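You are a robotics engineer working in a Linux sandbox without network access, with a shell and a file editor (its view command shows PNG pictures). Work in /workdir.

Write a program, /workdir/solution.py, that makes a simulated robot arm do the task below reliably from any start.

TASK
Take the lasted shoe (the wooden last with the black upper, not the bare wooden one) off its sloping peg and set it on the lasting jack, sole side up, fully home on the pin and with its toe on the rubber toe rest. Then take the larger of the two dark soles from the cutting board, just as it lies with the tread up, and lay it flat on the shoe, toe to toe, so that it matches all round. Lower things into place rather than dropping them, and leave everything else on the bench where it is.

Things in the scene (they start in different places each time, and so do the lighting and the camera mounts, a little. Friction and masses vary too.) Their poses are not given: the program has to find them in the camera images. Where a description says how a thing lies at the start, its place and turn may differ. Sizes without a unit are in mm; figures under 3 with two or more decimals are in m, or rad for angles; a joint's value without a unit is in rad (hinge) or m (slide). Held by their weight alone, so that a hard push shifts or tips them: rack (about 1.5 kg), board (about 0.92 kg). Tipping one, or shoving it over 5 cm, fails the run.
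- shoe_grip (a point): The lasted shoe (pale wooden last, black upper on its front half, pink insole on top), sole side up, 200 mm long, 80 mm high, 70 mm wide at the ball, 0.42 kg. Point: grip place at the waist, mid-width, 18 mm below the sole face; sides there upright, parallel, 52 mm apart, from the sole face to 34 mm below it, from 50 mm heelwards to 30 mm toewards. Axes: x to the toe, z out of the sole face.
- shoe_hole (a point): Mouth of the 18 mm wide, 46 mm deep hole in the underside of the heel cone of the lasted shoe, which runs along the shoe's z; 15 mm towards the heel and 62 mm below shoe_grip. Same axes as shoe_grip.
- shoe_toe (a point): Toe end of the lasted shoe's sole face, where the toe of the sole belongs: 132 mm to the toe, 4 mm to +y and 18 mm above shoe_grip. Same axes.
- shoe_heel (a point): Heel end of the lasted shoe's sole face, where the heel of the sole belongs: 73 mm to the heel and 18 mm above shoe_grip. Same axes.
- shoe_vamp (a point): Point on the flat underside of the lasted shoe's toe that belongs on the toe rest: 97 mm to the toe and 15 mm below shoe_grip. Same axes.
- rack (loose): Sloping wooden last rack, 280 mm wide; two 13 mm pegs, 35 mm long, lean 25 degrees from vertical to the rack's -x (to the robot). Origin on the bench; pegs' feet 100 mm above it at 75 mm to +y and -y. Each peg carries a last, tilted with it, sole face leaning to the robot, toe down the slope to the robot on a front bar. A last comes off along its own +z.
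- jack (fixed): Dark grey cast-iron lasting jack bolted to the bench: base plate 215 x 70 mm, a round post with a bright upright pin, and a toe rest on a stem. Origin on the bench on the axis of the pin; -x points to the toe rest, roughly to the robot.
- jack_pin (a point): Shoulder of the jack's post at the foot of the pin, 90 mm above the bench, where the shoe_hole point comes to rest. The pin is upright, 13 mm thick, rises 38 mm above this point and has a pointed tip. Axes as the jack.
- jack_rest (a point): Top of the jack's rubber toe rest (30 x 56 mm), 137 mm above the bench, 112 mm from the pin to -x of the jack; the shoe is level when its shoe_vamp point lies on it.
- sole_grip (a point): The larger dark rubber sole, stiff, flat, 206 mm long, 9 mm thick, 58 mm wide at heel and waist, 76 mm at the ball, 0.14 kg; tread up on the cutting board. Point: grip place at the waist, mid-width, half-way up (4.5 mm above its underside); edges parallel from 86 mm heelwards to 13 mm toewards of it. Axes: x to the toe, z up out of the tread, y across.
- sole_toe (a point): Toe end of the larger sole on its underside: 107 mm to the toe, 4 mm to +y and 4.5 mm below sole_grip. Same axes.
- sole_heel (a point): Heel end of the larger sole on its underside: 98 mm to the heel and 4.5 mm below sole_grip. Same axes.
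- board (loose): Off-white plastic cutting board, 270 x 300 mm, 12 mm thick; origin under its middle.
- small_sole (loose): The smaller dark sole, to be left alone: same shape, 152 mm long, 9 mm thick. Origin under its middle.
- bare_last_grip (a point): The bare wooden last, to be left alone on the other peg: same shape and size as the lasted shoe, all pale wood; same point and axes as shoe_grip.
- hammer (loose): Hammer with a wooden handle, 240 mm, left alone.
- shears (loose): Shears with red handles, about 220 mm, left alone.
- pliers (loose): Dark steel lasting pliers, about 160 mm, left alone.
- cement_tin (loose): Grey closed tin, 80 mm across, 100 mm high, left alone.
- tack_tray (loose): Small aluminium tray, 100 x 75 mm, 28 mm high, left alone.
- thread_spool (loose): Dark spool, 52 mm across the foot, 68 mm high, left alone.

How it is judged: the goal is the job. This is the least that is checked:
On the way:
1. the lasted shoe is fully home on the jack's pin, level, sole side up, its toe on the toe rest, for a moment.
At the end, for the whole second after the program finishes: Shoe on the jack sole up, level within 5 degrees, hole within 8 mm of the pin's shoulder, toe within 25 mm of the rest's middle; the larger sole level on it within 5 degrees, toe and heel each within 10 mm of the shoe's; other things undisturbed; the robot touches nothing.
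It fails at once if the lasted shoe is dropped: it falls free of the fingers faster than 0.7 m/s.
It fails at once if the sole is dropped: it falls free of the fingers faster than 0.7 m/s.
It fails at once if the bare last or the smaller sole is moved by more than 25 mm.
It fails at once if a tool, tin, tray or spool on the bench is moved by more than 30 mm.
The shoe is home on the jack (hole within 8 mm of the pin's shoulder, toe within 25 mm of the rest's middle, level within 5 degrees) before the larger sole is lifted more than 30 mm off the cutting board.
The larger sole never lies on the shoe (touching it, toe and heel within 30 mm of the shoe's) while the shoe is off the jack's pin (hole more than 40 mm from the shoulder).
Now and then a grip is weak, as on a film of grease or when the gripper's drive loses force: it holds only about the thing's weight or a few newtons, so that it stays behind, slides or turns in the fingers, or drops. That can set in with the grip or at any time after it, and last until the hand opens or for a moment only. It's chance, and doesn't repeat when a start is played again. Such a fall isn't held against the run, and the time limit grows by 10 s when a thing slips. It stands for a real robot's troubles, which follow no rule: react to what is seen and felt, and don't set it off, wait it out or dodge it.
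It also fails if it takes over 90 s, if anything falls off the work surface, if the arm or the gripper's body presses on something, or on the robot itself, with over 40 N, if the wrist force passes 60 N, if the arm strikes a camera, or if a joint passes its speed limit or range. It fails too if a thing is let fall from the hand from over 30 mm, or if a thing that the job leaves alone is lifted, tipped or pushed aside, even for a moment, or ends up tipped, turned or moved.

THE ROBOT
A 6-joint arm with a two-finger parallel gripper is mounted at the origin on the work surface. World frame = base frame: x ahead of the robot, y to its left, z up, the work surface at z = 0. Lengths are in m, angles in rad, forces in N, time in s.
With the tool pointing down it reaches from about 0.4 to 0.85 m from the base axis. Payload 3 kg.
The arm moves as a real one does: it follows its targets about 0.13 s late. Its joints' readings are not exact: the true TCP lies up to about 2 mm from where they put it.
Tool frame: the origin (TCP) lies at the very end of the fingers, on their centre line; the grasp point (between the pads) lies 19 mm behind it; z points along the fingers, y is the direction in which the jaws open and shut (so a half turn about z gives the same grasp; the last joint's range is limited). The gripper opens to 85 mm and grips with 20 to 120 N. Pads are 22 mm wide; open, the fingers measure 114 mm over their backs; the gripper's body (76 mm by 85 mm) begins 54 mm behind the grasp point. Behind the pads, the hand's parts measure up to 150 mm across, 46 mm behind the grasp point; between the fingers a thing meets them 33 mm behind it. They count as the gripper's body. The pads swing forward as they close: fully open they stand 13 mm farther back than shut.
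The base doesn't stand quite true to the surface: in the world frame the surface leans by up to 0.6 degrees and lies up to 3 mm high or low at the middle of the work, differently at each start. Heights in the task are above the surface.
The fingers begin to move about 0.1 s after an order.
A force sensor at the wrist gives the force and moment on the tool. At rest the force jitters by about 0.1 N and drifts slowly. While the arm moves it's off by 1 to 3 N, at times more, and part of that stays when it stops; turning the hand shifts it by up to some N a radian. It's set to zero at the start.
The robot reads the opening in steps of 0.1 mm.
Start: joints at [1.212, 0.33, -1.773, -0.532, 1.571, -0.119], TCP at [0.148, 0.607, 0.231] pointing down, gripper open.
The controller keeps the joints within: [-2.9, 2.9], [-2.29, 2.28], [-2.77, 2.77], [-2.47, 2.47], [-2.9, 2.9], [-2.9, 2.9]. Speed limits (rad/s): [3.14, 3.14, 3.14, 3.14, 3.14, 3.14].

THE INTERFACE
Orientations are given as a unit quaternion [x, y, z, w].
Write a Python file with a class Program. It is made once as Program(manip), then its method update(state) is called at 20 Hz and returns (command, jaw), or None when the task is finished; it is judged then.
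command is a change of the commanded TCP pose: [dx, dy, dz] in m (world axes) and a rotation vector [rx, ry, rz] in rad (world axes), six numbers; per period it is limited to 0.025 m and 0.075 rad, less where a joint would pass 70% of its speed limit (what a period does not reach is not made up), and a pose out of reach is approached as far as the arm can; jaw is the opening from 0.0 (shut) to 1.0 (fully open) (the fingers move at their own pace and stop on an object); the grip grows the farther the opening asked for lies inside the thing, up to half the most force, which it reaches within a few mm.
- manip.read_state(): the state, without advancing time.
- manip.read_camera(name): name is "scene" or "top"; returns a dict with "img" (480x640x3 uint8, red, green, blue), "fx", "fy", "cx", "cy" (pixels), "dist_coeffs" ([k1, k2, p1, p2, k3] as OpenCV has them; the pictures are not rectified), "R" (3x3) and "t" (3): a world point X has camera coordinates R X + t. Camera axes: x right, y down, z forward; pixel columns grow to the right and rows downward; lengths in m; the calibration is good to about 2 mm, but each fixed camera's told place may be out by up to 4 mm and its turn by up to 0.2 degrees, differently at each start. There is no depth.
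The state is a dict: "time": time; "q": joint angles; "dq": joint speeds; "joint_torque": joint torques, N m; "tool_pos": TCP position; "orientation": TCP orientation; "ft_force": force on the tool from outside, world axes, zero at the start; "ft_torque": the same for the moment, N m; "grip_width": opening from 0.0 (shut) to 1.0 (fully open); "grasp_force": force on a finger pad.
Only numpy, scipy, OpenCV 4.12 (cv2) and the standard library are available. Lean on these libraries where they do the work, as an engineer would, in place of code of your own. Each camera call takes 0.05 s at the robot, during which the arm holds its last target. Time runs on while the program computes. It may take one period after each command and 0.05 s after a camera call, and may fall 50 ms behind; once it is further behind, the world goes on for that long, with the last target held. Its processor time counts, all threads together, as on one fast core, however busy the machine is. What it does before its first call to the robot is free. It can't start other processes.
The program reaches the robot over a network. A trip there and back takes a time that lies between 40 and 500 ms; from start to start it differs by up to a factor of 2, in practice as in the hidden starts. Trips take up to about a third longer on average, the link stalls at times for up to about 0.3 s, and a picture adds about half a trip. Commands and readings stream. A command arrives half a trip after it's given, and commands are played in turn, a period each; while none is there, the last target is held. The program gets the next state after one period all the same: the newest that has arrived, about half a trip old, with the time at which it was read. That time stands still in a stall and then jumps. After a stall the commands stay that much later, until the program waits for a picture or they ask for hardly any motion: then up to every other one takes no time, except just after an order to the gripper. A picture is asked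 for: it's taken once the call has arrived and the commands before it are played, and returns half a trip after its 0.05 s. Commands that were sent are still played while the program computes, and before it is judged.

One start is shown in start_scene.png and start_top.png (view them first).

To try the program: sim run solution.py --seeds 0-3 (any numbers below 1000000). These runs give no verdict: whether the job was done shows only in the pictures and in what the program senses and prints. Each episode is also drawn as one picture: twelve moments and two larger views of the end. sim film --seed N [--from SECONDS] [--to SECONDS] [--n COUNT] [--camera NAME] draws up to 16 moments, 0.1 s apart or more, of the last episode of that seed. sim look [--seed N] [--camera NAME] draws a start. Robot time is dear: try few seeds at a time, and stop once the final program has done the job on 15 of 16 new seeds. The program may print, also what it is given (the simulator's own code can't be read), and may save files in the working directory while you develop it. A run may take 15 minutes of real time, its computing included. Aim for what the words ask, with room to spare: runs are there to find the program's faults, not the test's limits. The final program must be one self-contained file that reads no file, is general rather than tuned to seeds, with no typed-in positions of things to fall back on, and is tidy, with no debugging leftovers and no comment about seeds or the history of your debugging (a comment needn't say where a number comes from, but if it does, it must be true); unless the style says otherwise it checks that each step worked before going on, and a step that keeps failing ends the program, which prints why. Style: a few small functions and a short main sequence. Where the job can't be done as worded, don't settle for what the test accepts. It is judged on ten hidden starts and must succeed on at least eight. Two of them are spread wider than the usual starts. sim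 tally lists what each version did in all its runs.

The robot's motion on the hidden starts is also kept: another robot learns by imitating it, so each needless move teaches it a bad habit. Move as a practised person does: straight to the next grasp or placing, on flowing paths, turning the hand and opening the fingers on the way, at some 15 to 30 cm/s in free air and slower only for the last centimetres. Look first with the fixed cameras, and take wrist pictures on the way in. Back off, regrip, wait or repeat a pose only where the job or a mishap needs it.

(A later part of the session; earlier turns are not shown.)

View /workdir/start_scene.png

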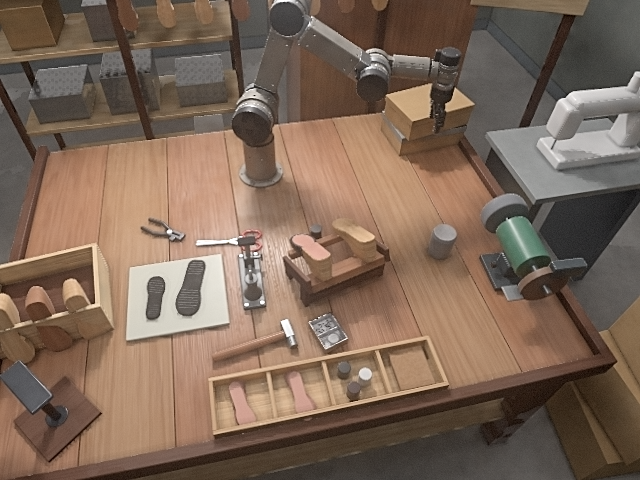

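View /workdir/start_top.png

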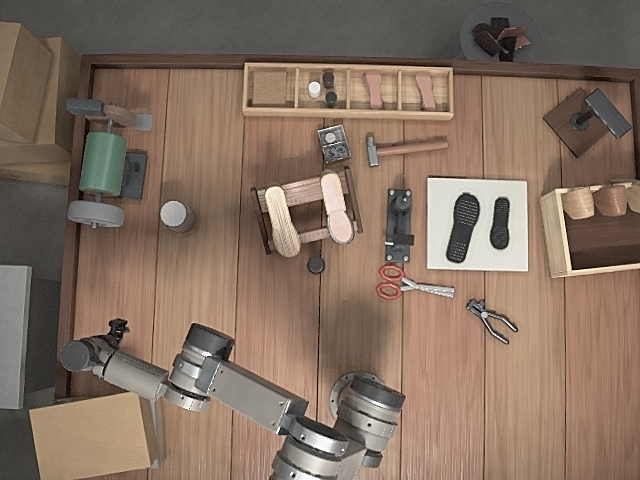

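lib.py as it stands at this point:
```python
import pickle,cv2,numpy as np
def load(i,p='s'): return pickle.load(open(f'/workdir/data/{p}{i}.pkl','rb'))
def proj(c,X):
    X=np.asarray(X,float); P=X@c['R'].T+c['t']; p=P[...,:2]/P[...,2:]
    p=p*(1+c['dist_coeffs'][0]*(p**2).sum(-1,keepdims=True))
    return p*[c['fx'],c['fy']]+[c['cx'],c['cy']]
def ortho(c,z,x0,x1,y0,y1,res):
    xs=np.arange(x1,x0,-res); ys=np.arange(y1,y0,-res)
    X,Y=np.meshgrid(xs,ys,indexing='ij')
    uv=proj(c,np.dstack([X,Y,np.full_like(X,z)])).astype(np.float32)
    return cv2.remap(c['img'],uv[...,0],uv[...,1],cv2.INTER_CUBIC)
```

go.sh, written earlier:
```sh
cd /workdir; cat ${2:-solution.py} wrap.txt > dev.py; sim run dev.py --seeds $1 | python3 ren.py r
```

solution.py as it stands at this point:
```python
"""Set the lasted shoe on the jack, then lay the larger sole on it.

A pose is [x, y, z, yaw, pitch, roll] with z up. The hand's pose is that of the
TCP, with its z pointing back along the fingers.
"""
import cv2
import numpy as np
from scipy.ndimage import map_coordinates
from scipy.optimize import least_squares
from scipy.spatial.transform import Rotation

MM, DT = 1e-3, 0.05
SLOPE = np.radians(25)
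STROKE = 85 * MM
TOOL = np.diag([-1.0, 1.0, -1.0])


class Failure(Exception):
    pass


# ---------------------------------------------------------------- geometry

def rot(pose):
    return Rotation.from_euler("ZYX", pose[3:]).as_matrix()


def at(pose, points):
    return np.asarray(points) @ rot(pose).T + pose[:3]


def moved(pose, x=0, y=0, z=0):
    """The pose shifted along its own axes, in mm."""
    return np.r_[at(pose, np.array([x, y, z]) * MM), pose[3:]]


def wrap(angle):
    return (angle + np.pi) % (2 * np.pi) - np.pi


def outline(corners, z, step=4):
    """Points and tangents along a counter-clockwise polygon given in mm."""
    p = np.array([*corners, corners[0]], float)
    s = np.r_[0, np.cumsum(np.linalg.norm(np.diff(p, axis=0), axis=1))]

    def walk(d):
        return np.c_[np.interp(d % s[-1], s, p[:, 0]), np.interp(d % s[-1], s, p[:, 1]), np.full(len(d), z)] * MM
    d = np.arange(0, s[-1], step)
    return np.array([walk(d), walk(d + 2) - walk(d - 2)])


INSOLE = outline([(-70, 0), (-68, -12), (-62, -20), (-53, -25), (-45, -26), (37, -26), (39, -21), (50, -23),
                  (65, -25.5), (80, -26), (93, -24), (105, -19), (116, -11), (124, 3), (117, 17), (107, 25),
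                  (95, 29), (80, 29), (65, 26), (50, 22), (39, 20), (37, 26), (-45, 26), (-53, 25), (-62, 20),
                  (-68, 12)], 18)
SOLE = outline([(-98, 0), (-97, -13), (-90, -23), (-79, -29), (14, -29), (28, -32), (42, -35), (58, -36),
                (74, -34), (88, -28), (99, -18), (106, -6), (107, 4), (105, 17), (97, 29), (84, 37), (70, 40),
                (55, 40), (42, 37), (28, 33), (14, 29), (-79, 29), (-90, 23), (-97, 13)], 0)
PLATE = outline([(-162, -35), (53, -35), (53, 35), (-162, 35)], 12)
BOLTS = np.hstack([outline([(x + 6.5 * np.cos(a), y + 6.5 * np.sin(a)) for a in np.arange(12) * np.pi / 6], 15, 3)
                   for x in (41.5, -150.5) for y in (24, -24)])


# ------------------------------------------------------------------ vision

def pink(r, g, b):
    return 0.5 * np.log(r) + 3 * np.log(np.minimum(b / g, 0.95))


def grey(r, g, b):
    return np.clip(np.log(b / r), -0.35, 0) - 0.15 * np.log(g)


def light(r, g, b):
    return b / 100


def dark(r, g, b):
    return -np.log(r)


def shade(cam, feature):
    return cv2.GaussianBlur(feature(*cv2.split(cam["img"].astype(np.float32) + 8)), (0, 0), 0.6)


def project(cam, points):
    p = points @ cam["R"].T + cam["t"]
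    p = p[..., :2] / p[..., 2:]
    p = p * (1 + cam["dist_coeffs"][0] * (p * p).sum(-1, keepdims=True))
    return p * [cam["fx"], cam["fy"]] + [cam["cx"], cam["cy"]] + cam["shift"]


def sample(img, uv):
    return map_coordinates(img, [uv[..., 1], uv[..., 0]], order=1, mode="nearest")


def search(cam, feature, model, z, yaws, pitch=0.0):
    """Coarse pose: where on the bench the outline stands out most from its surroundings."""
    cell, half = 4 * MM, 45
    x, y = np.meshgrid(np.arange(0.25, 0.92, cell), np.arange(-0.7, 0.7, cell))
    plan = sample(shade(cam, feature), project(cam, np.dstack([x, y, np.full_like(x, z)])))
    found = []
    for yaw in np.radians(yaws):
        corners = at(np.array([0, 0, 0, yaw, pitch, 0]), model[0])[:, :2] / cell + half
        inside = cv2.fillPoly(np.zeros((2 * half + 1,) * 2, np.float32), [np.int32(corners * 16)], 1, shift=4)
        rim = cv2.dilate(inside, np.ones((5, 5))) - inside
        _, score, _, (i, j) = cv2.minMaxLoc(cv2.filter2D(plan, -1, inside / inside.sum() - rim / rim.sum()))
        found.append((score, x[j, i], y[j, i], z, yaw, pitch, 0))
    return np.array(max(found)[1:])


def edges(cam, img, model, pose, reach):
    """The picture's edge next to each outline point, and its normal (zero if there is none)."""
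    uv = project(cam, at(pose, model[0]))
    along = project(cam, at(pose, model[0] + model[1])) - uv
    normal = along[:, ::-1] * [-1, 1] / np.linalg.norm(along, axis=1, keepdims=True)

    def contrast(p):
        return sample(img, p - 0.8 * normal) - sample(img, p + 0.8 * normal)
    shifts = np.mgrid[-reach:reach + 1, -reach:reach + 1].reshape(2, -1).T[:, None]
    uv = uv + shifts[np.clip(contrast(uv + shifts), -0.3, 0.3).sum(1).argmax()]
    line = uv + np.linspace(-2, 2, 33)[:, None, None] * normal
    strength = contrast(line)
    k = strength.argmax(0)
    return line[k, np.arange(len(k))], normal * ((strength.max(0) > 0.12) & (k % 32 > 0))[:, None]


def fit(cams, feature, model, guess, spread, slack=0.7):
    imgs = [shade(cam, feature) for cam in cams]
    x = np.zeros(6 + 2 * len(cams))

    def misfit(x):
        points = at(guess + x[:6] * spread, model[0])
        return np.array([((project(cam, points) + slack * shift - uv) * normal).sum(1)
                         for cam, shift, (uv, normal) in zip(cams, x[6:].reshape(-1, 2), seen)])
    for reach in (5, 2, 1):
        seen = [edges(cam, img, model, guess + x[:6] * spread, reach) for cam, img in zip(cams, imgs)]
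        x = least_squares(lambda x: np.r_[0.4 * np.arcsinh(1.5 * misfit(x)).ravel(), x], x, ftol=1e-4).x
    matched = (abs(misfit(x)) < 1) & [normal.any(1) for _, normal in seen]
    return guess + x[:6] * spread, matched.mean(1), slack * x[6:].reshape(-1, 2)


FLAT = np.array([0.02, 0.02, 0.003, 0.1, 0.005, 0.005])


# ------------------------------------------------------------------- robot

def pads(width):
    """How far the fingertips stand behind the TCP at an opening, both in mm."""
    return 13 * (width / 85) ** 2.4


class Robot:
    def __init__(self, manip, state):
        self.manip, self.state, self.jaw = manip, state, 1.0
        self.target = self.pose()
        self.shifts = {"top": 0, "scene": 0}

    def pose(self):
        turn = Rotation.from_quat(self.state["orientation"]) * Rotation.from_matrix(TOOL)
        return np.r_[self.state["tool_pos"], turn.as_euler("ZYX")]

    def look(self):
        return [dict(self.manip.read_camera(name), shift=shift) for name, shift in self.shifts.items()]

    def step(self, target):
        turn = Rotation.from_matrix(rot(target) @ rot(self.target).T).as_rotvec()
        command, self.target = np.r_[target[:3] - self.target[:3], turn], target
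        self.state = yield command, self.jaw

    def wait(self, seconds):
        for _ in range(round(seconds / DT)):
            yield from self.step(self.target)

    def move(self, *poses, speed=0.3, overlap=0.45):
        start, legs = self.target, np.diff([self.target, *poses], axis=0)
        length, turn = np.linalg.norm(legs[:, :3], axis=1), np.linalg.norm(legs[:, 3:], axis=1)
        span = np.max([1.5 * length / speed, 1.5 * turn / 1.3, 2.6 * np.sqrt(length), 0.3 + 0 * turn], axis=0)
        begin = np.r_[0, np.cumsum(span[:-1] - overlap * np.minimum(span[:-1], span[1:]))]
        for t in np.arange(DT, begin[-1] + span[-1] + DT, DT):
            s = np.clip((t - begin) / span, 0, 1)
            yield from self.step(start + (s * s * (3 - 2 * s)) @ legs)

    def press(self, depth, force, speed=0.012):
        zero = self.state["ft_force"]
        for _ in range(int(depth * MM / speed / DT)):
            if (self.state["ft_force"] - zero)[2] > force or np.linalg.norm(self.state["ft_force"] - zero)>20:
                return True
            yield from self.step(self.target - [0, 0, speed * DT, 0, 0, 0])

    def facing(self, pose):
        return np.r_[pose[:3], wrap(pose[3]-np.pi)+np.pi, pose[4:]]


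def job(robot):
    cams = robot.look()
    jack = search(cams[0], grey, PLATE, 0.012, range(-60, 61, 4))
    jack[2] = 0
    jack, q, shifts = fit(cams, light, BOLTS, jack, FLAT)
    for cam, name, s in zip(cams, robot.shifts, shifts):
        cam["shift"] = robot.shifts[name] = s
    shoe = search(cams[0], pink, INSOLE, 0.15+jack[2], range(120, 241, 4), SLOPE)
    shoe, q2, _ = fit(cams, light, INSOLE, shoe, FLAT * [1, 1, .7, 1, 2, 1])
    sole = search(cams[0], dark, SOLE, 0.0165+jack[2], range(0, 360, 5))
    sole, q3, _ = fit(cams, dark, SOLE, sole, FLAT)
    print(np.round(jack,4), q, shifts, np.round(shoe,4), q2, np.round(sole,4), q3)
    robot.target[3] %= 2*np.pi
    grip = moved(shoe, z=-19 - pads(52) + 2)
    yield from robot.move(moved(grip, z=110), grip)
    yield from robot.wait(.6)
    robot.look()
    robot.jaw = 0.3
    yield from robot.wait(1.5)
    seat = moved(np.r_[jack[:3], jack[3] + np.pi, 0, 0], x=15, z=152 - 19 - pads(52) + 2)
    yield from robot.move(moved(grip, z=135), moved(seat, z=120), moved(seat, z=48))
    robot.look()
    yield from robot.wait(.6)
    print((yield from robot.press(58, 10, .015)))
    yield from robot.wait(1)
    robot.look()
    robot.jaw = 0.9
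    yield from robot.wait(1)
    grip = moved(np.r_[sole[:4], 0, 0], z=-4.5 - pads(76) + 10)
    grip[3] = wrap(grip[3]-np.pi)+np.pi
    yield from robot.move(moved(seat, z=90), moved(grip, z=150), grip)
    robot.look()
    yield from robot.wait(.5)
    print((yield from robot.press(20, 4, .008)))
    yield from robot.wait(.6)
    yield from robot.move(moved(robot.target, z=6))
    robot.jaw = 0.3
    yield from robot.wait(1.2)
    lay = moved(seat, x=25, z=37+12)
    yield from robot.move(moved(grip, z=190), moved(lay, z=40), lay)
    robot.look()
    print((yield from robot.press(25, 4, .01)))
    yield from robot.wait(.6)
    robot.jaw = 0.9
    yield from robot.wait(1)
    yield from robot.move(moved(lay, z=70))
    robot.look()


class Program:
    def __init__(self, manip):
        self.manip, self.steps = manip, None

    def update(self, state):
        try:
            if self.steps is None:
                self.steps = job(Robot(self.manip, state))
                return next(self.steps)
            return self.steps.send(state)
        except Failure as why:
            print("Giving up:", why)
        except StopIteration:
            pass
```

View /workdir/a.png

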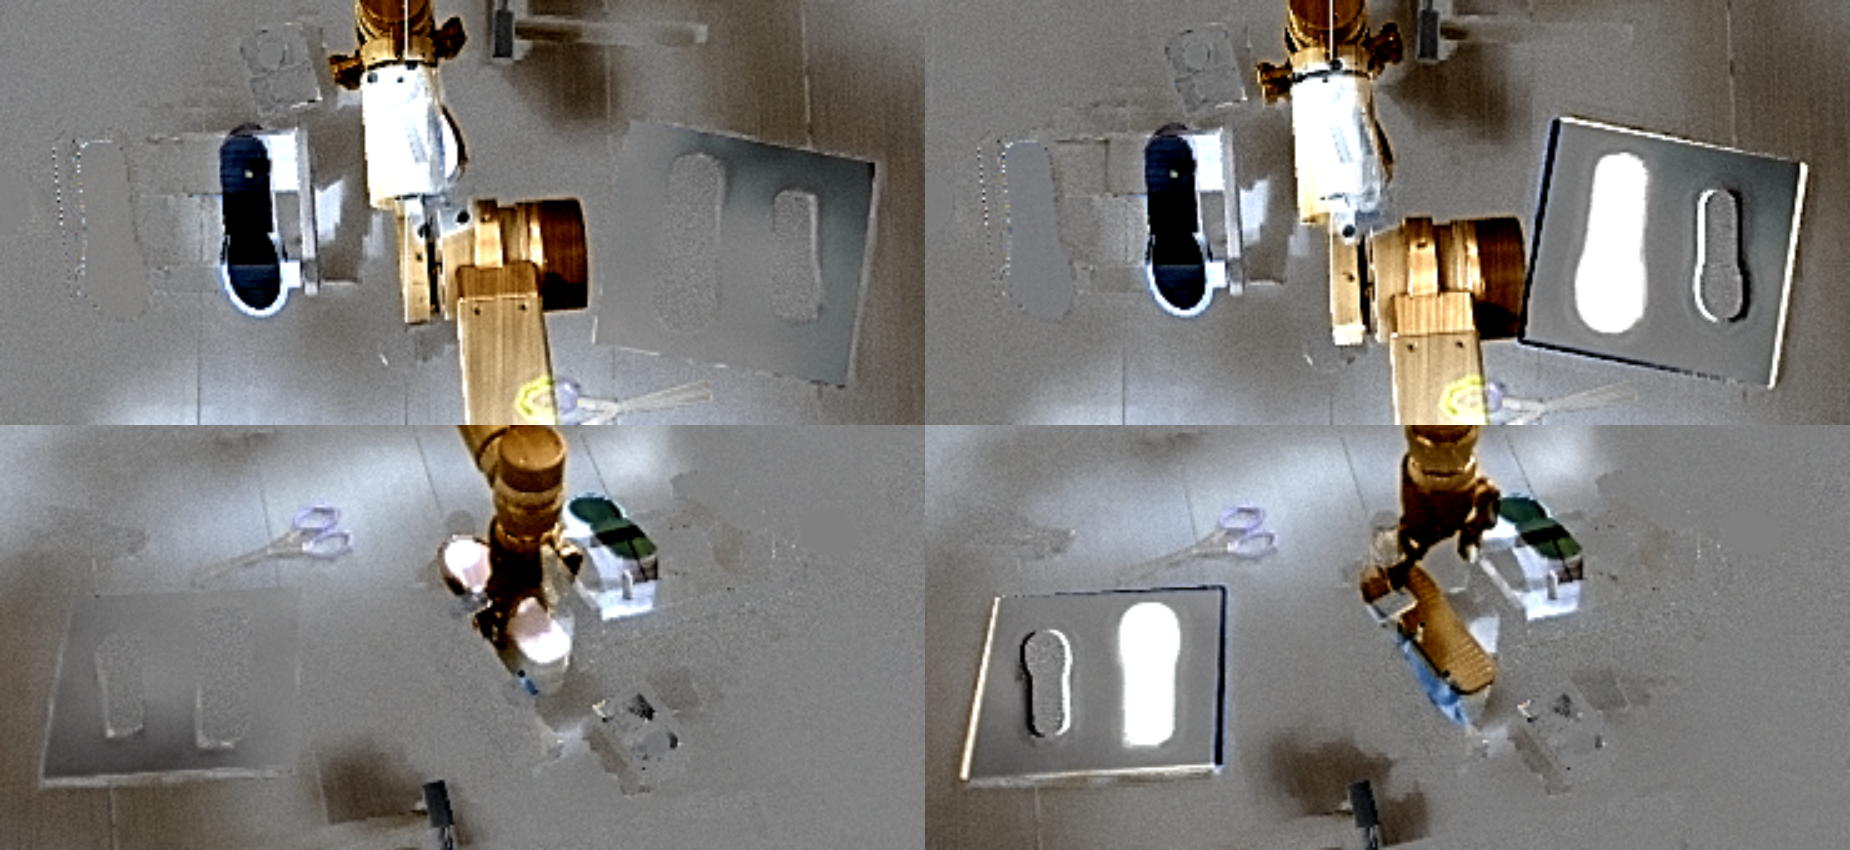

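```bash
cd /workdir; cat > solution.py <<'E'
"""Set the lasted shoe on the lasting jack, then lay the larger sole on it.

A pose is [x, y, z, yaw, pitch, roll]. Shoe and sole have their origin at the
grip place. The hand's pose is the TCP's, with z pointing back along the fingers.
A "hold" is the hand's pose in the frame of the thing it holds.
"""
from collections import namedtuple

import cv2
import numpy as np
from scipy.ndimage import map_coordinates
from scipy.optimize import least_squares
from scipy.spatial.transform import Rotation

MM, DT = 1e-3, 0.05
STROKE, OPEN, SHUT = 85, 76, 25     # jaw openings, mm
SPEED, TURN_SPEED = 0.28, 1.35      # in free air
CREEP, LEAD = 0.012, 4.5 * MM       # near contact: speed, and how far the target may lead the arm
WRIST_RANGE, SHOULDER_OFFSET = 2.87, 0.074
SLOPE = np.radians(25)
ATTEMPTS = 4


class Failure(Exception):
    """The job cannot go on."""


class Mishap(Failure):
    """A step went wrong, but the hand may open and try again."""


# ---------------------------------------------------------------- geometry

def rot(pose):
    return Rotation.from_euler("ZYX", pose[3:])


def at(pose, points):
    return points @ rot(pose).as_matrix().T + pose[:3]


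def compose(a, b):
    return np.r_[at(a, b[:3]), (rot(a) * rot(b)).as_euler("ZYX")]


def inverse(pose):
    back = rot(pose).inv()
    return np.r_[-back.apply(pose[:3]), back.as_euler("ZYX")]


def offset(x=0, y=0, z=0, yaw=0, pitch=0):
    return np.array([x * MM, y * MM, z * MM, yaw, pitch, 0])


def raised(pose, mm):
    return pose + offset(z=mm)


def mismatch(a, b):
    """How far apart two poses put a thing's toe or heel, in mm."""
    ends = np.array([[0.11, 0, 0], [-0.09, 0, 0]])
    return np.linalg.norm(at(a, ends) - at(b, ends), axis=1).max() / MM


def wrist_angle(hand):
    """The last joint's angle for a hand that points roughly down."""
    base = np.arctan2(hand[1], hand[0]) - np.arcsin(SHOULDER_OFFSET / np.hypot(hand[0], hand[1]))
    return (base - hand[3]) % (2 * np.pi) - np.pi, base


def within_range(hand):
    """The pose with its yaw unwrapped and limited to what the last joint can do."""
    wrist, base = wrist_angle(hand)
    return np.r_[hand[:3], base + np.pi - np.clip(wrist, -WRIST_RANGE, WRIST_RANGE), hand[4:]]


def tips_behind(opening):
    """How far the fingertips stand behind the TCP at an opening, both in mm."""
    return 13 * ((opening - 12) / (STROKE - 12)) ** 2


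# ------------------------------------------------------------------ shapes

def outline(corners, z, step=4):
    """Points and tangents along a counter-clockwise polygon given in mm."""
    p = np.array([*corners, corners[0]], float)
    s = np.r_[0, np.cumsum(np.linalg.norm(np.diff(p, axis=0), axis=1))]

    def walk(d):
        return np.c_[np.interp(d % s[-1], s, p[:, 0]), np.interp(d % s[-1], s, p[:, 1]), 0 * d + z] * MM
    d = np.arange(0, s[-1], step)
    return np.array([walk(d), walk(d + 2) - walk(d - 2)])


def pink(r, g, b):
    return 0.5 * np.log(r) + 3 * np.log(np.minimum(b / g, 0.95))


def grey(r, g, b):
    return np.clip(np.log(b / r), -0.35, 0) - 0.15 * np.log(g)


def light(r, g, b):
    return b / 100


def dark(r, g, b):
    return -np.log(r)


# "colour" picks a thing out on the bench; "edge" falls from its inside to its outside.
Thing = namedtuple("Thing", "name colour edge outline")
SHOE = Thing("shoe", pink, light, outline(
    [(-70, 0), (-68, -12), (-62, -20), (-53, -25), (-45, -26), (37, -26), (39, -21), (50, -23), (65, -25.5),
     (80, -26), (93, -24), (105, -19), (116, -11), (124, 3), (117, 17), (107, 25), (95, 29), (80, 29),
     (65, 26), (50, 22), (39, 20), (37, 26), (-45, 26), (-53, 25), (-62, 20), (-68, 12)], 18))
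SOLE = Thing("sole", dark, dark, outline(
    [(-98, 0), (-97, -13), (-90, -23), (-79, -29), (14, -29), (28, -32), (42, -35), (58, -36), (74, -34),
     (88, -28), (99, -18), (106, -6), (107, 4), (105, 17), (97, 29), (84, 37), (70, 40), (55, 40), (42, 37),
     (28, 33), (14, 29), (-79, 29), (-90, 23), (-97, 13)], 0))
PLATE = Thing("jack", grey, None, outline([(-162, -35), (53, -35), (53, 35), (-162, 35)], 12))
BOLTS = Thing("jack", None, light, np.hstack([
    outline([(x + 6.5 * np.cos(a), y + 6.5 * np.sin(a)) for a in np.arange(12) * np.pi / 6], 15, 3)
    for x in (41.5, -150.5) for y in (24, -24)]))
SHOE_ON_JACK = offset(x=-15, z=90 + 62, yaw=np.pi)
SOLE_ON_SHOE = offset(x=25, z=18 + 4.5)

# How far each part of a pose may be expected to differ from its guess.
RESTING = np.array([0.02, 0.02, 0.002, 0.1, 0.005, 0.005])
LEANING = np.array([0.02, 0.02, 0.002, 0.1, 0.02, 0.005])
PLACED = np.array([0.01, 0.01, 0.0007, 0.1, 0.005, 0.005])
HELD = np.array([0.004, 0.004, 0.001, 0.01, 0.01, 0.003])
ASTRAY = np.array([0.02, 0.02, 0.02, 0.1, 0.2, 0.05])


# ------------------------------------------------------------------ vision

def shade(cam, feature):
    return cv2.GaussianBlur(feature(*cv2.split(cam["img"].astype(np.float32) + 8)), (0, 0), 0.6)


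def project(cam, points):
    p = points @ cam["R"].T + cam["t"]
    p = p[..., :2] / p[..., 2:]
    p = p * (1 + cam["dist_coeffs"][0] * (p * p).sum(-1, keepdims=True))
    return p * [cam["fx"], cam["fy"]] + [cam["cx"], cam["cy"]] + cam["shift"]


def sample(img, uv):
    return map_coordinates(img, [uv[..., 1], uv[..., 0]], order=1, mode="nearest")


def search(cam, thing, z, yaws, pitch=0.0):
    """Rough pose at height z: where the thing's shape stands out most from its surroundings."""
    cell, half = 4 * MM, 45
    x, y = np.meshgrid(np.arange(0.25, 0.92, cell), np.arange(-0.7, 0.7, cell))
    plan = sample(shade(cam, thing.colour), project(cam, np.dstack([x, y, 0 * x + z])))
    found = []
    for yaw in np.radians(yaws):
        corners = at(offset(yaw=yaw, pitch=pitch), thing.outline[0])[:, :2] / cell + half
        inside = cv2.fillPoly(np.zeros((2 * half + 1,) * 2, np.float32), [np.int32(corners * 16)], 1, shift=4)
        rim = cv2.dilate(inside, np.ones((5, 5))) - inside
        _, score, _, (i, j) = cv2.minMaxLoc(cv2.filter2D(plan, -1, inside / inside.sum() - rim / rim.sum()))
        found.append((score, x[j, i], y[j, i], z, yaw, pitch, 0))
    return np.array(max(found)[1:])


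def edges(cam, img, thing, pose, reach):
    """The picture's edge next to each outline point, and its normal (zero if there is none)."""
    points, tangents = thing.outline
    uv = project(cam, at(pose, points))
    along = project(cam, at(pose, points + tangents)) - uv
    normal = along[:, ::-1] * [-1, 1] / np.linalg.norm(along, axis=1, keepdims=True)

    def contrast(p):
        return sample(img, p - 0.8 * normal) - sample(img, p + 0.8 * normal)
    shifts = np.mgrid[-reach:reach + 1, -reach:reach + 1].reshape(2, -1).T[:, None]
    uv = uv + shifts[np.clip(contrast(uv + shifts), -0.3, 0.3).sum(1).argmax()]
    line = uv + np.linspace(-2, 2, 33)[:, None, None] * normal
    strength = contrast(line)
    k = strength.argmax(0)
    return line[k, np.arange(len(k))], normal * ((strength.max(0) > 0.12) & (k % 32 > 0))[:, None]


Fit = namedtuple("Fit", "pose match shifts")


def fit(cams, thing, guess, spread, slack=0.2):
    """Fit the outline to the pictures, each of which may be off by about `slack` pixels."""
    imgs = [shade(cam, thing.edge) for cam in cams]
    x = np.zeros(6 + 2 * len(cams))

    def misfit(x):
        points = at(guess + x[:6] * spread, thing.outline[0])
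        return np.array([((project(cam, points) + slack * shift - uv) * normal).sum(1)
                         for cam, shift, (uv, normal) in zip(cams, x[6:].reshape(-1, 2), seen)])
    for reach in (5, 2, 1):
        seen = [edges(cam, img, thing, guess + x[:6] * spread, reach) for cam, img in zip(cams, imgs)]
        x = least_squares(lambda x: np.r_[0.4 * np.arcsinh(1.5 * misfit(x)).ravel(), x], x, ftol=1e-4).x
    matched = (abs(misfit(x)) < 1) & [normal.any(1) for _, normal in seen]
    print("fit", thing.name, len(cams), np.round(x[:6]*spread*[1e3,1e3,1e3,57,57,57],1), np.round(matched.mean(1),2)) #DBG
    return Fit(guess + x[:6] * spread, matched.mean(), slack * x[6:].reshape(-1, 2))


def best_fit(cams, thing, guesses, spread, least=0.65):
    best = max((fit(cams, thing, guess, spread) for guess in guesses), key=lambda f: f.match)
    if best.match < least:
        raise Failure(f"the {thing.name} is not to be seen lying in a way the hand can deal with")
    return best.pose


def survey(robot):
    """Find the jack, the shoe and the sole. The jack's bolts also bring the two cameras into line."""
    cams = robot.look("top", "scene")
    jack = fit(cams, BOLTS, raised(search(cams[0], PLATE, 12 * MM, range(-72, 73, 4)), -12), RESTING, 0.6)
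    if jack.match < 0.5:
        raise Failure("the jack is not to be seen")
    for cam, name, shift in zip(cams, ("top", "scene"), jack.shifts):
        cam["shift"] = robot.shifts[name] = shift
    bench = jack.pose[2]
    shoe = best_fit(cams, SHOE, [search(cams[0], SHOE, bench + 150 * MM, range(108, 253, 4), SLOPE)], LEANING)
    sole = best_fit(cams, SOLE, [search(cams[0], SOLE, bench + 16.5 * MM, range(0, 360, 5))], RESTING)
    return compose(jack.pose * [1, 1, 1, 1, 0, 0], SHOE_ON_JACK), shoe, sole


def confirm(robot, thing, goal, tolerance):
    """The pose of a thing that was put down, provided it lies at its goal."""
    seen = fit(robot.look("scene"), thing, goal, PLACED)
    print("confirm", mismatch(seen.pose, goal)) #DBG
    if seen.match < 0.5 or mismatch(seen.pose, goal) > tolerance:
        raise Mishap(f"the {thing.name} does not lie where it belongs")
    return seen.pose


# ------------------------------------------------------------------- robot

class Robot:
    """The motions are generators that yield a command each period and receive the next state."""

    def __init__(self, manip, state):
        self.manip, self.state, self.opening, self.holding = manip, state, STROKE, None
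        turn = Rotation.from_quat(state["orientation"]) * Rotation.from_euler("y", np.pi)
        self.start = self.target = within_range(np.r_[state["tool_pos"], turn.as_euler("ZYX")])
        self.shifts = {"top": 0, "scene": 0}
        self.height_error = 0

    def look(self, *names):
        return [dict(self.manip.read_camera(name), shift=self.shifts[name]) for name in names]

    def gap(self):
        return self.state["grip_width"] * STROKE

    def step(self, target):
        command = np.r_[target[:3] - self.target[:3], (rot(target) * rot(self.target).inv()).as_rotvec()]
        self.target = target
        self.state = yield command, self.opening / STROKE
        if self.holding and self.gap() < 42:
            raise Mishap(f"the {self.holding.name} slipped out of the fingers")

    def wait(self, seconds, until=lambda: False):
        for _ in range(round(seconds / DT)):
            if until():
                return True
            yield from self.step(self.target)
        return False

    def move(self, *poses):
        """Flow through the poses: straight legs at an even pace, with the corners rounded off."""
        corners = np.array([self.target, *map(within_range, poses)])
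        rates = []
        for leg in np.diff(corners, axis=0):
            length, turn = np.linalg.norm(leg[:3]), np.linalg.norm(leg[3:])
            periods = int(max(length / SPEED, turn / TURN_SPEED, min(2 * np.sqrt(length), 0.55)) / DT) + 1
            rates += [leg / periods] * periods
        window = np.hanning(min(len(rates), 11) + 2)[1:-1]
        for rate in np.transpose([np.convolve(r, window / window.sum()) for r in np.transpose(rates)]):
            yield from self.step(self.target + rate)

    def feel(self, depth, force, quick=(0, 0)):
        """Sink by up to `depth` mm, giving way to side forces, and stop on contact; returns the depth reached.

        `quick` is a range of depths in which no contact is expected."""
        top = self.target[2]
        yield from self.wait(1, until=lambda: self.state["tool_pos"][2] - top < LEAD)
        zero = self.state["ft_force"]
        for _ in range(int(3 * depth * MM / CREEP / DT)):
            push, height, sunk = self.state["ft_force"] - zero, self.state["tool_pos"][2], top - self.target[2]
            if push[2] > force or top - height > depth * MM:
                break
            pace = 2.5 if quick[0] < sunk / MM < quick[1] else 1
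            down = np.clip(pace * LEAD - (height - self.target[2]), 0, pace * CREEP * DT)
            aside = 0.5 * MM * DT * (push[:2] - np.clip(push[:2], -1.5, 1.5))
            yield from self.step(self.target + np.r_[aside, -down, 0, 0, 0])
        yield from self.step(np.r_[self.target[:2], self.state["tool_pos"][2], self.target[3:]])
        print("feel", self.state["time"], depth, (top - self.target[2]) / MM, push) #DBG
        return (top - self.target[2]) / MM

    def close(self, thing):
        self.opening = SHUT
        yield from self.wait(1.5, until=lambda: self.state["grasp_force"] > 15)
        print("grip", self.state["time"], self.gap(), self.state["grasp_force"]) #DBG
        if not 46 < self.gap() < 62:
            raise Mishap(f"the fingers did not close on the {thing.name}'s waist")
        self.holding = thing

    def release(self):
        self.opening, self.holding = OPEN, None
        if not (yield from self.wait(2, until=lambda: self.gap() > 62)):
            raise Failure("the fingers do not open")


# ------------------------------------------------------------------- steps

def grip_shoe(robot, shoe):
    hold = offset(z=-17 - tips_behind(52))
    robot.opening = OPEN
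    yield from robot.move(compose(shoe, raised(hold, 110)), compose(shoe, hold))
    yield from robot.close(SHOE)
    return hold


def grip_sole(robot, sole, goal):
    """Take the sole by its edges, with the hand that way round which lets the wrist reach the goal."""
    def cost(hold):
        pick, place = (wrist_angle(compose(pose, hold))[0] for pose in (sole, goal))
        return max(abs(pick) - WRIST_RANGE, 0) * 99 + max(abs(place) - WRIST_RANGE, 0) * 50 + abs(pick)
    grip = compose(sole, min((offset(z=-3 - tips_behind(56), yaw=yaw) for yaw in (0, np.pi)), key=cost))
    above = np.r_[grip[:2], max(grip[2] + 60 * MM, goal[2] - 25 * MM), grip[3:]]
    if sole[2] > goal[2] / 2:
        yield from robot.move(raised(robot.target, 70), above, raised(grip, robot.height_error))
    else:
        swing = tips_behind(OPEN) - tips_behind(56) + 1.5
        yield from robot.move(raised(robot.target, 80), above, raised(grip, 9 - swing))
        if (yield from robot.feel(20, 3.5)) > 20:
            raise Mishap("the fingertips found nothing to stand on beside the sole")
        yield from robot.move(raised(robot.target, swing))
        yield from robot.wait(0.1)
        robot.height_error = (robot.target[2] - grip[2]) / MM
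    robot.opening = SHUT
    yield from robot.step(robot.target)
    return compose(inverse(sole), robot.target)


def measure_hold(robot, thing, hold):
    """The hold as the scene camera sees it, or None if the thing has shifted in the fingers."""
    yield from robot.wait(0.1)
    guess = compose(robot.target, inverse(hold))
    heel = thing._replace(outline=thing.outline[:, thing.outline[0, :, 0] < -15 * MM])
    seen = fit(robot.look("scene"), heel, guess, HELD)
    if seen.match > 0.6 and mismatch(seen.pose, guess) < 11:
        return compose(inverse(seen.pose), robot.target)


def remeasure_hold(robot, thing, hold, goal):
    """Turn a thing that has shifted in the fingers side-on to the cameras and measure the hold afresh."""
    print(f"The {thing.name} has shifted in the fingers.")
    hand = raised(compose(goal, hold), 120)
    yield from robot.move(hand + offset(yaw=1.3 if abs(wrist_angle(hand)[0]) < 1.5 else 1.3 * np.sign(wrist_angle(hand)[0])))
    yield from robot.wait(0.2)
    guess = compose(robot.target, inverse(hold))
    guesses = [compose(guess, offset(z=z, pitch=p)) for p in np.radians(range(-30, 61, 10)) for z in (0, -12)]
    return compose(inverse(best_fit(robot.look("top", "scene"), thing, guesses, ASTRAY, 0.4)), robot.target)


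def put_down(robot, thing, hold, goal, lift, hover, force, quick=(0, 0)):
    """Carry the thing by way of `lift` to `hover` mm over its goal, check the hold, and lower it home."""
    path = [lift]
    for _ in range(ATTEMPTS):
        over = compose(goal, hold)
        yield from robot.move(*path, np.r_[over[:2], max(lift[2], over[2] + 50 * MM), over[3:]], raised(over, hover))
        seen, path = (yield from measure_hold(robot, thing, hold)), []
        if seen is not None:
            yield from robot.move(raised(compose(goal, seen), hover))
            if (yield from robot.feel(hover + 7, force, quick)) > hover - 7:
                yield from robot.release()
                return
            yield from robot.move(raised(robot.target, 60))
        hold = yield from remeasure_hold(robot, thing, hold, goal)
    raise Failure(f"the {thing.name} will not go home")


def recover(robot, seat, shoe, sole):
    """Let go, clear the view, and find shoe and sole again."""
    yield from robot.release()
    clear = np.r_[robot.target[:2], 0.28, robot.target[3], 0, 0]
    yield from robot.move(clear, np.r_[(clear[:2] + robot.start[:2]) * 0.55, 0.28, robot.start[3:]])
    cams, bench = robot.look("top", "scene"), seat[2] - SHOE_ON_JACK[2]
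    shoe = best_fit(cams, SHOE, [shoe, seat, search(cams[0], SHOE, seat[2], range(108, 253, 4))], ASTRAY)
    guesses = [search(cams[0], SOLE, bench + z * MM, range(0, 360, 5)) for z in (10, 175)]
    return shoe, best_fit(cams, SOLE, [sole, compose(seat, SOLE_ON_SHOE), *guesses], ASTRAY)


def job(robot):
    seat, shoe, sole = survey(robot)
    print(np.round([seat, shoe, sole], 4)) #DBG
    for _ in range(ATTEMPTS):
        try:
            if mismatch(shoe, seat) > 12:
                hold = yield from grip_shoe(robot, shoe)
                yield from put_down(robot, SHOE, hold, seat, compose(shoe, raised(hold, 135)), 46, 9, (16, 37))
            hold = yield from grip_sole(robot, sole, compose(seat, SOLE_ON_SHOE))
            goal = compose(confirm(robot, SHOE, seat, 12), SOLE_ON_SHOE) * [1, 1, 1, 1, 0, 0]
            yield from robot.close(SOLE)
            lift = np.r_[robot.target[:2], goal[2] + 25 * MM, robot.target[3:]]
            yield from put_down(robot, SOLE, hold, goal, lift, 8, 3.5)
            yield from robot.move(raised(robot.target, 90))
            confirm(robot, SOLE, goal, 6)
            return
        except Mishap as mishap:
            print(f"Trying again: {mishap}.")
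            shoe, sole = yield from recover(robot, seat, shoe, sole)
    raise Failure("too many attempts went wrong")


class Program:
    def __init__(self, manip):
        self.manip, self.steps = manip, None

    def update(self, state):
        try:
            if self.steps is None:
                self.steps = job(Robot(self.manip, state))
                return next(self.steps)
            return self.steps.send(state)
        except StopIteration:
            print("Done.")
        except Failure as why:
            print(f"Giving up: {why}.")
E
cat > t2.py <<'E'
from solution import *
from lib import load
class M:
    def __init__(s,d): s.d=d
    def read_camera(s,n): return s.d[n]
for i in range(20):
    d=load(i); r=Robot(M(d),d['st']); a=survey(r); print(i,np.round([x[2]*1e3 for x in a],1),r.shifts)
E
python3 t2.py | paste - - - - | sed 's/array//g'; time bash go.sh 7-10
```

```text
fit jack 2 [-1.4  2.   3.5 -1.9  0.  -0. ] [1.   0.68]	fit shoe 2 [-5.6 -4.2  1.7 -1.5 -0.7 -0. ] [0.98 0.98]	fit sole 2 [ 1.6 -1.4  0.7  1.6 -0.1  0. ] [1.   0.86]	0 [155.5 155.2  20.7] {'top': ([ 0.09335626, -1.12538157]), 'scene': ([-0.17231758, -1.31492463])}
fit jack 2 [ 6.  -2.8 -1.7 -0.4  0.   0. ] [1. 1.]	fit shoe 2 [-4.1 -0.8 -2.6 -1.6 -0.8 -0. ] [0.9  0.97]	fit sole 2 [-0.2 -1.2 -0.4  0.7 -0.1  0. ] [0.97 0.86]	1 [150.3 145.7  14.4] {'top': ([-0.80090652,  0.41608556]), 'scene': ([-0.68044073,  0.64239988])}
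fit jack 2 [ 0.2  1.   1.4 -2.1 -0.1  0. ] [1.   0.84]	fit shoe 2 [ 2.4 -2.1  0.4 -4.5 -0.6 -0. ] [0.89 0.98]	fit sole 2 [ 0.2  3.   0.7 -1.1 -0.1  0. ] [0.98 0.99]	2 [153.4 151.8  18.5] {'top': ([ 0.46004738, -0.40138111]), 'scene': ([ 0.38278831, -0.57246623])}
fit jack 2 [ 2.1  0.9 -0.2 -0.1 -0.   0. ] [1.  0.7]	fit shoe 2 [ 1.4  0.6 -1.2 -1.8 -0.3 -0. ] [0.92 0.91]	fit sole 2 [ 2.1  2.   0.4  0.4 -0.1  0. ] [0.96 0.96]	3 [151.8 148.5  16.7] {'top': ([0.29595799, 0.13792245]), 'scene': ([0.34664476, 0.12187371])}
fit jack 2 [ 2.   2.   1.6 -1.   0.   0. ] [1.   0.86]	fit shoe 2 [-7.3 -1.6 -0.7  1.8 -0.6 -0. ] [0.94 1.  ]	fit sole 2 [-0.9  1.8  0.1 -0.8 -0.1  0. ] [1.   0.89]	4 [153.6 150.9  18.1] {'top': ([ 0.21365737, -0.38712302]), 'scene': ([ 0.09569423, -0.60508319])}
fit jack 2 [-0.4 -0.5  0.1  0.3 -0.   0. ] [1. 1.]	fit shoe 2 [ 0.6 -2.5  0.9 -2.  -0.4 -0.1] [1. 1.]	fit sole 2 [-0.4 -1.2 -2.6  0.9 -0.1  0. ] [1.   0.88]	5 [152.1 151.   14. ] {'top': ([-0.20636407, -0.04546096]), 'scene': ([-0.2369923 , -0.01525558])}
fit jack 2 [ 1.5 -0.6  0.2  0.6  0.1  0. ] [1.   0.95]	fit shoe 2 [-7.9 -4.6 -1.9 -2.2 -0.5 -0. ] [0.95 0.93]	fit sole 2 [-1.  -1.   0.5  1.9 -0.1  0. ] [0.97 0.87]	6 [152.2 148.4  17.3] {'top': ([0.38555245, 0.04306096]), 'scene': ([ 0.40093955, -0.08795297])}
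fit jack 2 [-0.2  1.5  1.7  0.2  0.  -0. ] [1.   0.77]	fit shoe 2 [ 5.3  0.8  0.3 -1.9 -0.  -0. ] [0.88 0.87]	fit sole 2 [ 0.  -0.4 -0.5 -0.6  0.1 -0.1] [0.98 0.94]	7 [153.7 152.   17.7] {'top': ([ 0.33481326, -0.51634189]), 'scene': ([ 0.1770103, -0.6355438])}
fit jack 2 [ 2.7 -2.6 -1.  -0.   0.   0. ] [1.   0.95]	fit shoe 2 [-4.5 -1.8 -3.6  2.1 -0.6 -0. ] [0.89 0.99]	fit sole 2 [ 1.4 -1.9  0.1  1.3  0.1 -0.1] [0.96 0.84]	8 [151.  145.3  15.6] {'top': ([0.02546659, 0.35883611]), 'scene': ([0.13247356, 0.43051417])}
fit jack 2 [ 1.2  0.6  1.7 -0.3  0.  -0. ] [1.   0.95]	fit shoe 2 [ 0.5 -1.  -1.3 -0.9 -0.6 -0. ] [0.98 0.98]	fit sole 2 [ 0.9 -1.1  0.9  0.1  0.1 -0.1] [0.97 0.94]	9 [153.7 150.4  19.1] {'top': ([ 0.36427416, -0.50644839]), 'scene': ([ 0.27530729, -0.71480525])}
fit jack 2 [ 4.3  0.1 -0.6 -0.2  0.   0. ] [1.   0.93]	fit shoe 2 [-9.1 -2.  -0.  -4.7 -0.8 -0. ] [0.62 0.96]	fit sole 2 [ 1.2  1.9 -0.3  0.9 -0.1  0. ] [0.98 0.88]	10 [151.4 149.4  15.7] {'top': ([0.53316587, 0.29132341]), 'scene': ([0.61307421, 0.18672608])}
fit jack 2 [ 3.4 -2.2 -0.4  0.7 -0.   0. ] [1. 1.]	fit shoe 2 [ 0.8 -1.5 -3.3 -4.3 -0.5 -0.1] [0.99 0.97]	fit sole 2 [-1.6 -0.7  0.4 -1.5  0.1 -0. ] [0.96 0.91]	11 [151.6 146.3  16.5] {'top': ([-0.25365196,  0.09346753]), 'scene': ([-0.24948802,  0.18171587])}
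fit jack 2 [ 1.3 -4.  -0.7  0.4 -0.  -0. ] [1.   0.91]	fit shoe 2 [ 0.2 -0.9 -2.5 -0.5 -0.  -0. ] [0.96 0.89]	fit sole 2 [-0.1 -0.4  0.2  0.   0.1 -0.1] [0.98 0.96]	12 [151.3 146.9  16.1] {'top': ([-0.24653416,  0.1454114 ]), 'scene': ([-0.21523311,  0.26432657])}
fit jack 2 [-1.4  1.4  0.8  0.7  0.   0. ] [1.   0.77]	fit shoe 2 [-2.1 -1.4 -1.2 -2.1 -0.6 -0. ] [0.99 0.97]	fit sole 2 [ 2.   1.7  0.9 -0.5  0.1 -0. ] [0.98 0.93]	13 [152.8 149.5  18.2] {'top': ([-0.14547005, -0.26775153]), 'scene': ([-0.22828858, -0.32171739])}
fit jack 2 [ 0.3  0.6  0.1  1.6 -0.  -0. ] [1.   0.82]	fit shoe 2 [ 6.6  1.5 -2.4 -2.5 -0.2 -0. ] [0.92 0.8 ]	fit sole 2 [ 1.1  1.7  0.8 -1.2 -0.1  0. ] [0.93 0.92]	14 [152.1 147.7  17.4] {'top': ([ 0.10919429, -0.02601082]), 'scene': ([ 0.10827914, -0.02362714])}
fit jack 2 [ 3.1 -3.6 -1.1 -1.9 -0.   0. ] [1.   0.71]	fit shoe 2 [ 6.5 -0.8 -1.6 -2.8 -0.6 -0.1] [0.96 0.96]	fit sole 2 [ 0.1 -2.8 -1.5  2.2 -0.1  0. ] [0.97 0.89]	15 [150.9 147.2  13.8] {'top': ([-0.10186509,  0.28986413]), 'scene': ([-0.0264243 ,  0.42584181])}
fit jack 2 [ 0.4  4.   0.2  0.7 -0.   0. ] [1.   0.77]	fit shoe 2 [-1.1  0.  -1.5  0.4 -0.4 -0.1] [0.96 0.95]	fit sole 2 [-1.4  1.8  2.   1.5 -0.1  0. ] [0.93 0.87]	16 [152.2 148.7  18.7] {'top': ([0.92544949, 0.12997719]), 'scene': ([ 0.97898891, -0.09531718])}
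fit jack 2 [ 2.4 -1.7 -2.3  0.1 -0.   0. ] [1.   0.71]	fit shoe 2 [ 0.5  1.1 -1.6  1.9 -0.5 -0. ] [0.98 0.99]	fit sole 2 [-0.6  0.  -1.6  0.7  0.1 -0.1] [0.9  0.85]	17 [149.7 146.1  12.7] {'top': ([-0.57385689,  0.5797445 ]), 'scene': ([-0.42438886,  0.92147909])}
fit jack 2 [ 2.9  2.2 -0.1  0.6 -0.   0. ] [1.   0.98]	fit shoe 2 [-4.1 -1.5 -2.3 -2.4  0.5 -0. ] [1.   0.97]	fit sole 2 [ 0.8 -0.4 -0.6 -1.3 -0.1  0. ] [0.97 0.89]	18 [151.9 147.6  15.8] {'top': ([0.18229708, 0.02055517]), 'scene': ([0.19978303, 0.03680928])}
fit jack 2 [-1.2 -1.9  1.5  1.4 -0.   0. ] [1.   0.95]	fit shoe 2 [-1.6 -4.3  0.3 -3.4  0.1 -0. ] [0.96 0.95]	fit sole 2 [-1.   0.5  0.3 -0.7 -0.1  0.1] [0.99 0.99]	19 [153.5 151.7  18.3] {'top': ([-0.52247181, -0.66411307]), 'scene': ([-0.68230735, -0.54967317])}
seed 7: ran (36.29 s, 1.93 s of it while the program computed)
  peaks (forces smoothed over 0.04 s; joint_speed as a share of its limit): {'wrist_N': 35.21, 'joint_speed': 0.53}
  printed:
    fit jack 2 [-0.2  1.5  1.7  0.2  0.  -0. ] [1.   0.77]
    fit shoe 2 [ 5.3  0.8  0.3 -1.9 -0.  -0. ] [0.88 0.87]
    fit sole 2 [ 0.  -0.4 -0.5 -0.6  0.1 -0.1] [0.98 0.94]
    [[ 6.7520e-01 -1.3700e-02  1.5370e-01 -2.9293e+00  0.0000e+00  0.0000e+00]
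     [ 4.9930e-01  3.0080e-01  1.5200e-01  3.3869e+00  4.3600e-01 -5.0000e-04]
     [ 4.9400e-01 -3.4840e-01  1.7700e-02  5.8356e+00  9.0000e-04 -1.3000e-03]]
    grip 4.4417 51.11147540983607 63.20649862289429
    fit shoe 1 [-2.3  1.4  0.1  0.1  0.1  0. ] [0.83]
    feel 9.0583 53 3.77610943058454 [-3.84262002  0.01681935 11.21526845]
    The shoe has shifted in the fingers.
    fit shoe 2 [-0.6 -2.5 13.9 -2.3  5.7 -0. ] [0.24 0.22]
    fit shoe 2 [-0.3 -1.8 25.  -2.6  4.4  0.1] [0.24 0.23]
    fit shoe 2 [ 0.1 -4.5 13.2  0.1  3.3  0.6] [0.26 0.18]
    fit shoe 2 [-13.1  -2.2   9.7   0.6   6.3   0.4] [0.38 0.19]
    fit shoe 2 [-11.2  -1.6  -7.8   1.9   0.2   0.1] [0.38 0.26]
    fit shoe 2 [-8.2 -2.2 -5.6  5.  10.1 -1. ] [0.42 0.5 ]
    fit shoe 2 [ 0.  -1.  -7.3 -0.1  6.5 -0.9] [0.69 0.62]
    fit shoe 2 [ 1.1 -1.4  1.6 -0.9  4.5 -0.9] [0.7  0.54]
    fit shoe 2 [-0.1 -1.1 -6.5  0.  -2.8 -0.8] [0.7  0.68]
    fit shoe 2 [-0.1 -1.1  5.4 -0.  -2.9 -0.7] [0.7  0.68]
    fit shoe 2 [ -1.7  -1.4  -2.3   1.1 -10.1  -0. ] [0.66 0.48]
    fit shoe 2 [ -1.7  -1.4   9.4   1.1 -10.3  -0.1] [0.67 0.49]
    fit shoe 2 [ -3.3  -3.2   5.5   2.3 -14.5   0.8] [0.52 0.41]
    fit shoe 2 [ -3.3  -3.1  17.1   2.3 -15.1   0.9] [0.54 0.46]
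    fit shoe 2 [  4.2   1.5  14.6  -2.  -10.7   0.1] [0.28 0.28]
    fit shoe 2 [ 6.7 -5.3 20.  -0.6 -4.3  0.6] [0.3  0.11]
    fit shoe 2 [-1.8 -7.4 29.3  3.6 -4.3  1. ] [0.33 0.11]
    fit shoe 2 [ 9.  -5.1  9.8  3.6 -1.4  0.4] [0.34 0.07]
    fit shoe 2 [ 1.4 -8.3 22.9  4.7 -3.7  0.6] [0.29 0.18]
    fit shoe 2 [  3.1   0.5 -19.2  -1.    7.1  -0.7] [0.19 0.25]
    fit shoe 1 [-0.9  4.7  0.1  0.1  0.   0. ] [0.94]
    feel 20.1417 53 46.72466147135037 [-2.05739546 -3.85750179 10.37555607]
    feel 25.6917 20 12.69105682988164 [-3.50921485  3.03575466 11.97637012]
    fit shoe 1 [ 2.1  0.5  0.   0.  -0.  -0. ] [1.]
    confirm 2.166028730327246
    grip 26.6667 55.1534543325527 61.60877466201782
    Trying again: the sole slipped out of the fingers.
    fit shoe 2 [-0.  14.2 -8.4  1.6 -8.2  0.5] [0.24 0.14]
    fit shoe 2 [ 1.1  0.8 -1.1  0.4 -0.6 -0.7] [0.99 1.  ]
    fit shoe 2 [-18.8  -5.5  18.9  -2.   -9.6  -0.7] [0.56 0.08]
    fit sole 2 [0. 0. 0. 0. 0. 0.] [0. 0.]
    fit sole 2 [-19.3  10.4 -45.2   3.7  -7.5   1.7] [0.3  0.41]
    fit sole 2 [-15.9   3.9 -16.1   4.  -11.3   0.6] [0.42 0.58]
    fit sole 2 [10.5  0.1 -7.1 -4.7  2.2  2.2] [0.5 0. ]
    Giving up: the sole is not to be seen lying in a way the hand can deal with.
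seed 8: ran (25.8 s, 0.51 s of it while the program computed)
  peaks (forces smoothed over 0.04 s; joint_speed as a share of its limit): {'wrist_N': 35.07, 'joint_speed': 0.48}
  printed:
    fit jack 2 [ 2.7 -2.6 -1.  -0.   0.   0. ] [1.   0.95]
    fit shoe 2 [-4.5 -1.8 -3.6  2.1 -0.6 -0. ] [0.89 0.99]
    fit sole 2 [ 1.4 -1.9  0.1  1.3  0.1 -0.1] [0.96 0.84]
    [[ 5.3780e-01 -8.0700e-02  1.5100e-01 -3.0026e+00  0.0000e+00  0.0000e+00]
     [ 5.6150e-01  2.3420e-01  1.4530e-01  3.6680e+00  4.2540e-01 -8.0000e-04]
     [ 5.2340e-01 -2.8990e-01  1.5600e-02  5.9566e+00  1.2000e-03 -1.3000e-03]]
    grip 4.6917 51.2418618266979 63.33942174911499
    fit shoe 1 [ 0.8 -1.3 -0.  -0.1 -0.  -0. ] [0.69]
    feel 11.875 53 48.529093637827145 [-7.15794605  1.66666828 19.08977832]
    feel 16.225 20 8.786464348731702 [-3.81776165  3.80439645 12.07509209]
    fit shoe 1 [ 5.  -1.1  0.  -1.2 -0.  -0. ] [0.87]
    confirm 6.016774620063126
    grip 17.0667 56.19654566744731 45.9390789270401
    fit sole 1 [ 8.8 -1.2 -0.4 -0.1 -0.2 -0. ] [0.92]
    feel 22.725 15 7.599927619388991 [-0.1330479   1.40642059  3.87243277]
    fit sole 1 [ 3.2  1.3  0.  -0.  -0.1 -0. ] [0.73]
    confirm 3.446285300117502
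    Done.
seed 9: ran (27.78 s, 0.51 s of it while the program computed)
  peaks (forces smoothed over 0.04 s; joint_speed as a share of its limit): {'wrist_N': 32.35, 'joint_speed': 0.36}
  printed:
    fit jack 2 [ 1.2  0.6  1.7 -0.3  0.  -0. ] [1.   0.95]
    fit shoe 2 [ 0.5 -1.  -1.3 -0.9 -0.6 -0. ] [0.98 0.98]
    fit sole 2 [ 0.9 -1.1  0.9  0.1  0.1 -0.1] [0.97 0.94]
    [[ 5.2420e-01 -3.5300e-02  1.5370e-01  3.1364e+00  0.0000e+00  0.0000e+00]
     [ 5.4650e-01  2.2300e-01  1.5040e-01  3.6153e+00  4.2500e-01 -5.0000e-04]
     [ 4.9490e-01 -3.7710e-01  1.9100e-02  6.0226e+00  1.3000e-03 -1.5000e-03]]
    grip 4.4667 51.11147540983607 62.4309504032135
    fit shoe 1 [-2.3  3.   0.1  0.   0.1  0. ] [0.86]
    feel 11.35 53 46.52157413000102 [ 3.59433163  1.47937836 11.03699946]
    feel 17.5833 20 11.30413590567233 [-3.33852304  2.71111765 10.35173205]
    fit shoe 1 [ 1.7 -0.6  0.  -0.1 -0.  -0. ] [0.97]
    confirm 1.8659967280734886
    grip 18.4667 55.41422716627635 62.435481548309326
    fit sole 1 [ 7.2  1.  -0.3 -0.  -0.2 -0. ] [0.92]
    feel 24.6833 15 7.413149251960127 [-3.05930061 -0.29387851  7.50490333]
    fit sole 1 [ 2.   0.4  0.1 -0.2 -0.2 -0. ] [0.72]
    confirm 2.1693720770683336
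    Done.
seed 10: ran (23.76 s, 0.51 s of it while the program computed)
  peaks (forces smoothed over 0.04 s; joint_speed as a share of its limit): {'wrist_N': 35.58, 'joint_speed': 0.3}
  printed:
    fit jack 2 [ 4.3  0.1 -0.6 -0.2  0.   0. ] [1.   0.93]
    fit shoe 2 [-9.1 -2.  -0.  -4.7 -0.8 -0. ] [0.62 0.96]
    fit sole 2 [ 1.2  1.9 -0.3  0.9 -0.1  0. ] [0.98 0.88]
    [[ 6.2340e-01 -4.8900e-02  1.5140e-01 -3.0761e+00  0.0000e+00  0.0000e+00]
     [ 5.9690e-01  3.2600e-01  1.4940e-01  2.9188e+00  4.2160e-01 -6.0000e-04]
     [ 5.0720e-01 -2.1410e-01  1.5700e-02  3.0700e+00 -1.6000e-03  1.0000e-04]]
    grip 4.25 51.11147540983607 62.935523986816406
    fit shoe 1 [ 1.   1.4 -0.  -0.  -0.   0. ] [0.67]
    feel 11.2583 53 45.39898137074111 [ 2.54735125  1.52546582 10.69111176]
    feel 15.5583 20 8.759915989772862 [-2.71854401  2.96139757 13.09010942]
    fit shoe 1 [ 2.3  0.5  0.   0.9 -0.1 -0. ] [1.]
    confirm 2.8525023864553534
    grip 16.425 55.54461358313818 61.51294469833374
    fit sole 1 [ 5.2  2.3 -0.2  0.  -0.1 -0. ] [1.]
    feel 20.7417 15 7.124928865536368 [-3.36771998  0.17426095  6.4244735 ]
    fit sole 1 [ 1.3 -0.3  0.1 -0.1 -0.1 -0. ] [0.71]
    confirm 1.3714328314374626
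    Done.
seed 7 drawn, picture: /workdir/pics/film_25_7.png
seed 8 drawn, picture: /workdir/pics/film_25_8.png
seed 9 drawn, picture: /workdir/pics/film_25_9.png
seed 10 drawn, picture: /workdir/pics/film_25_10.png
4 run

real	0m58.698s
user	0m0.047s
sys	0m0.007s
```

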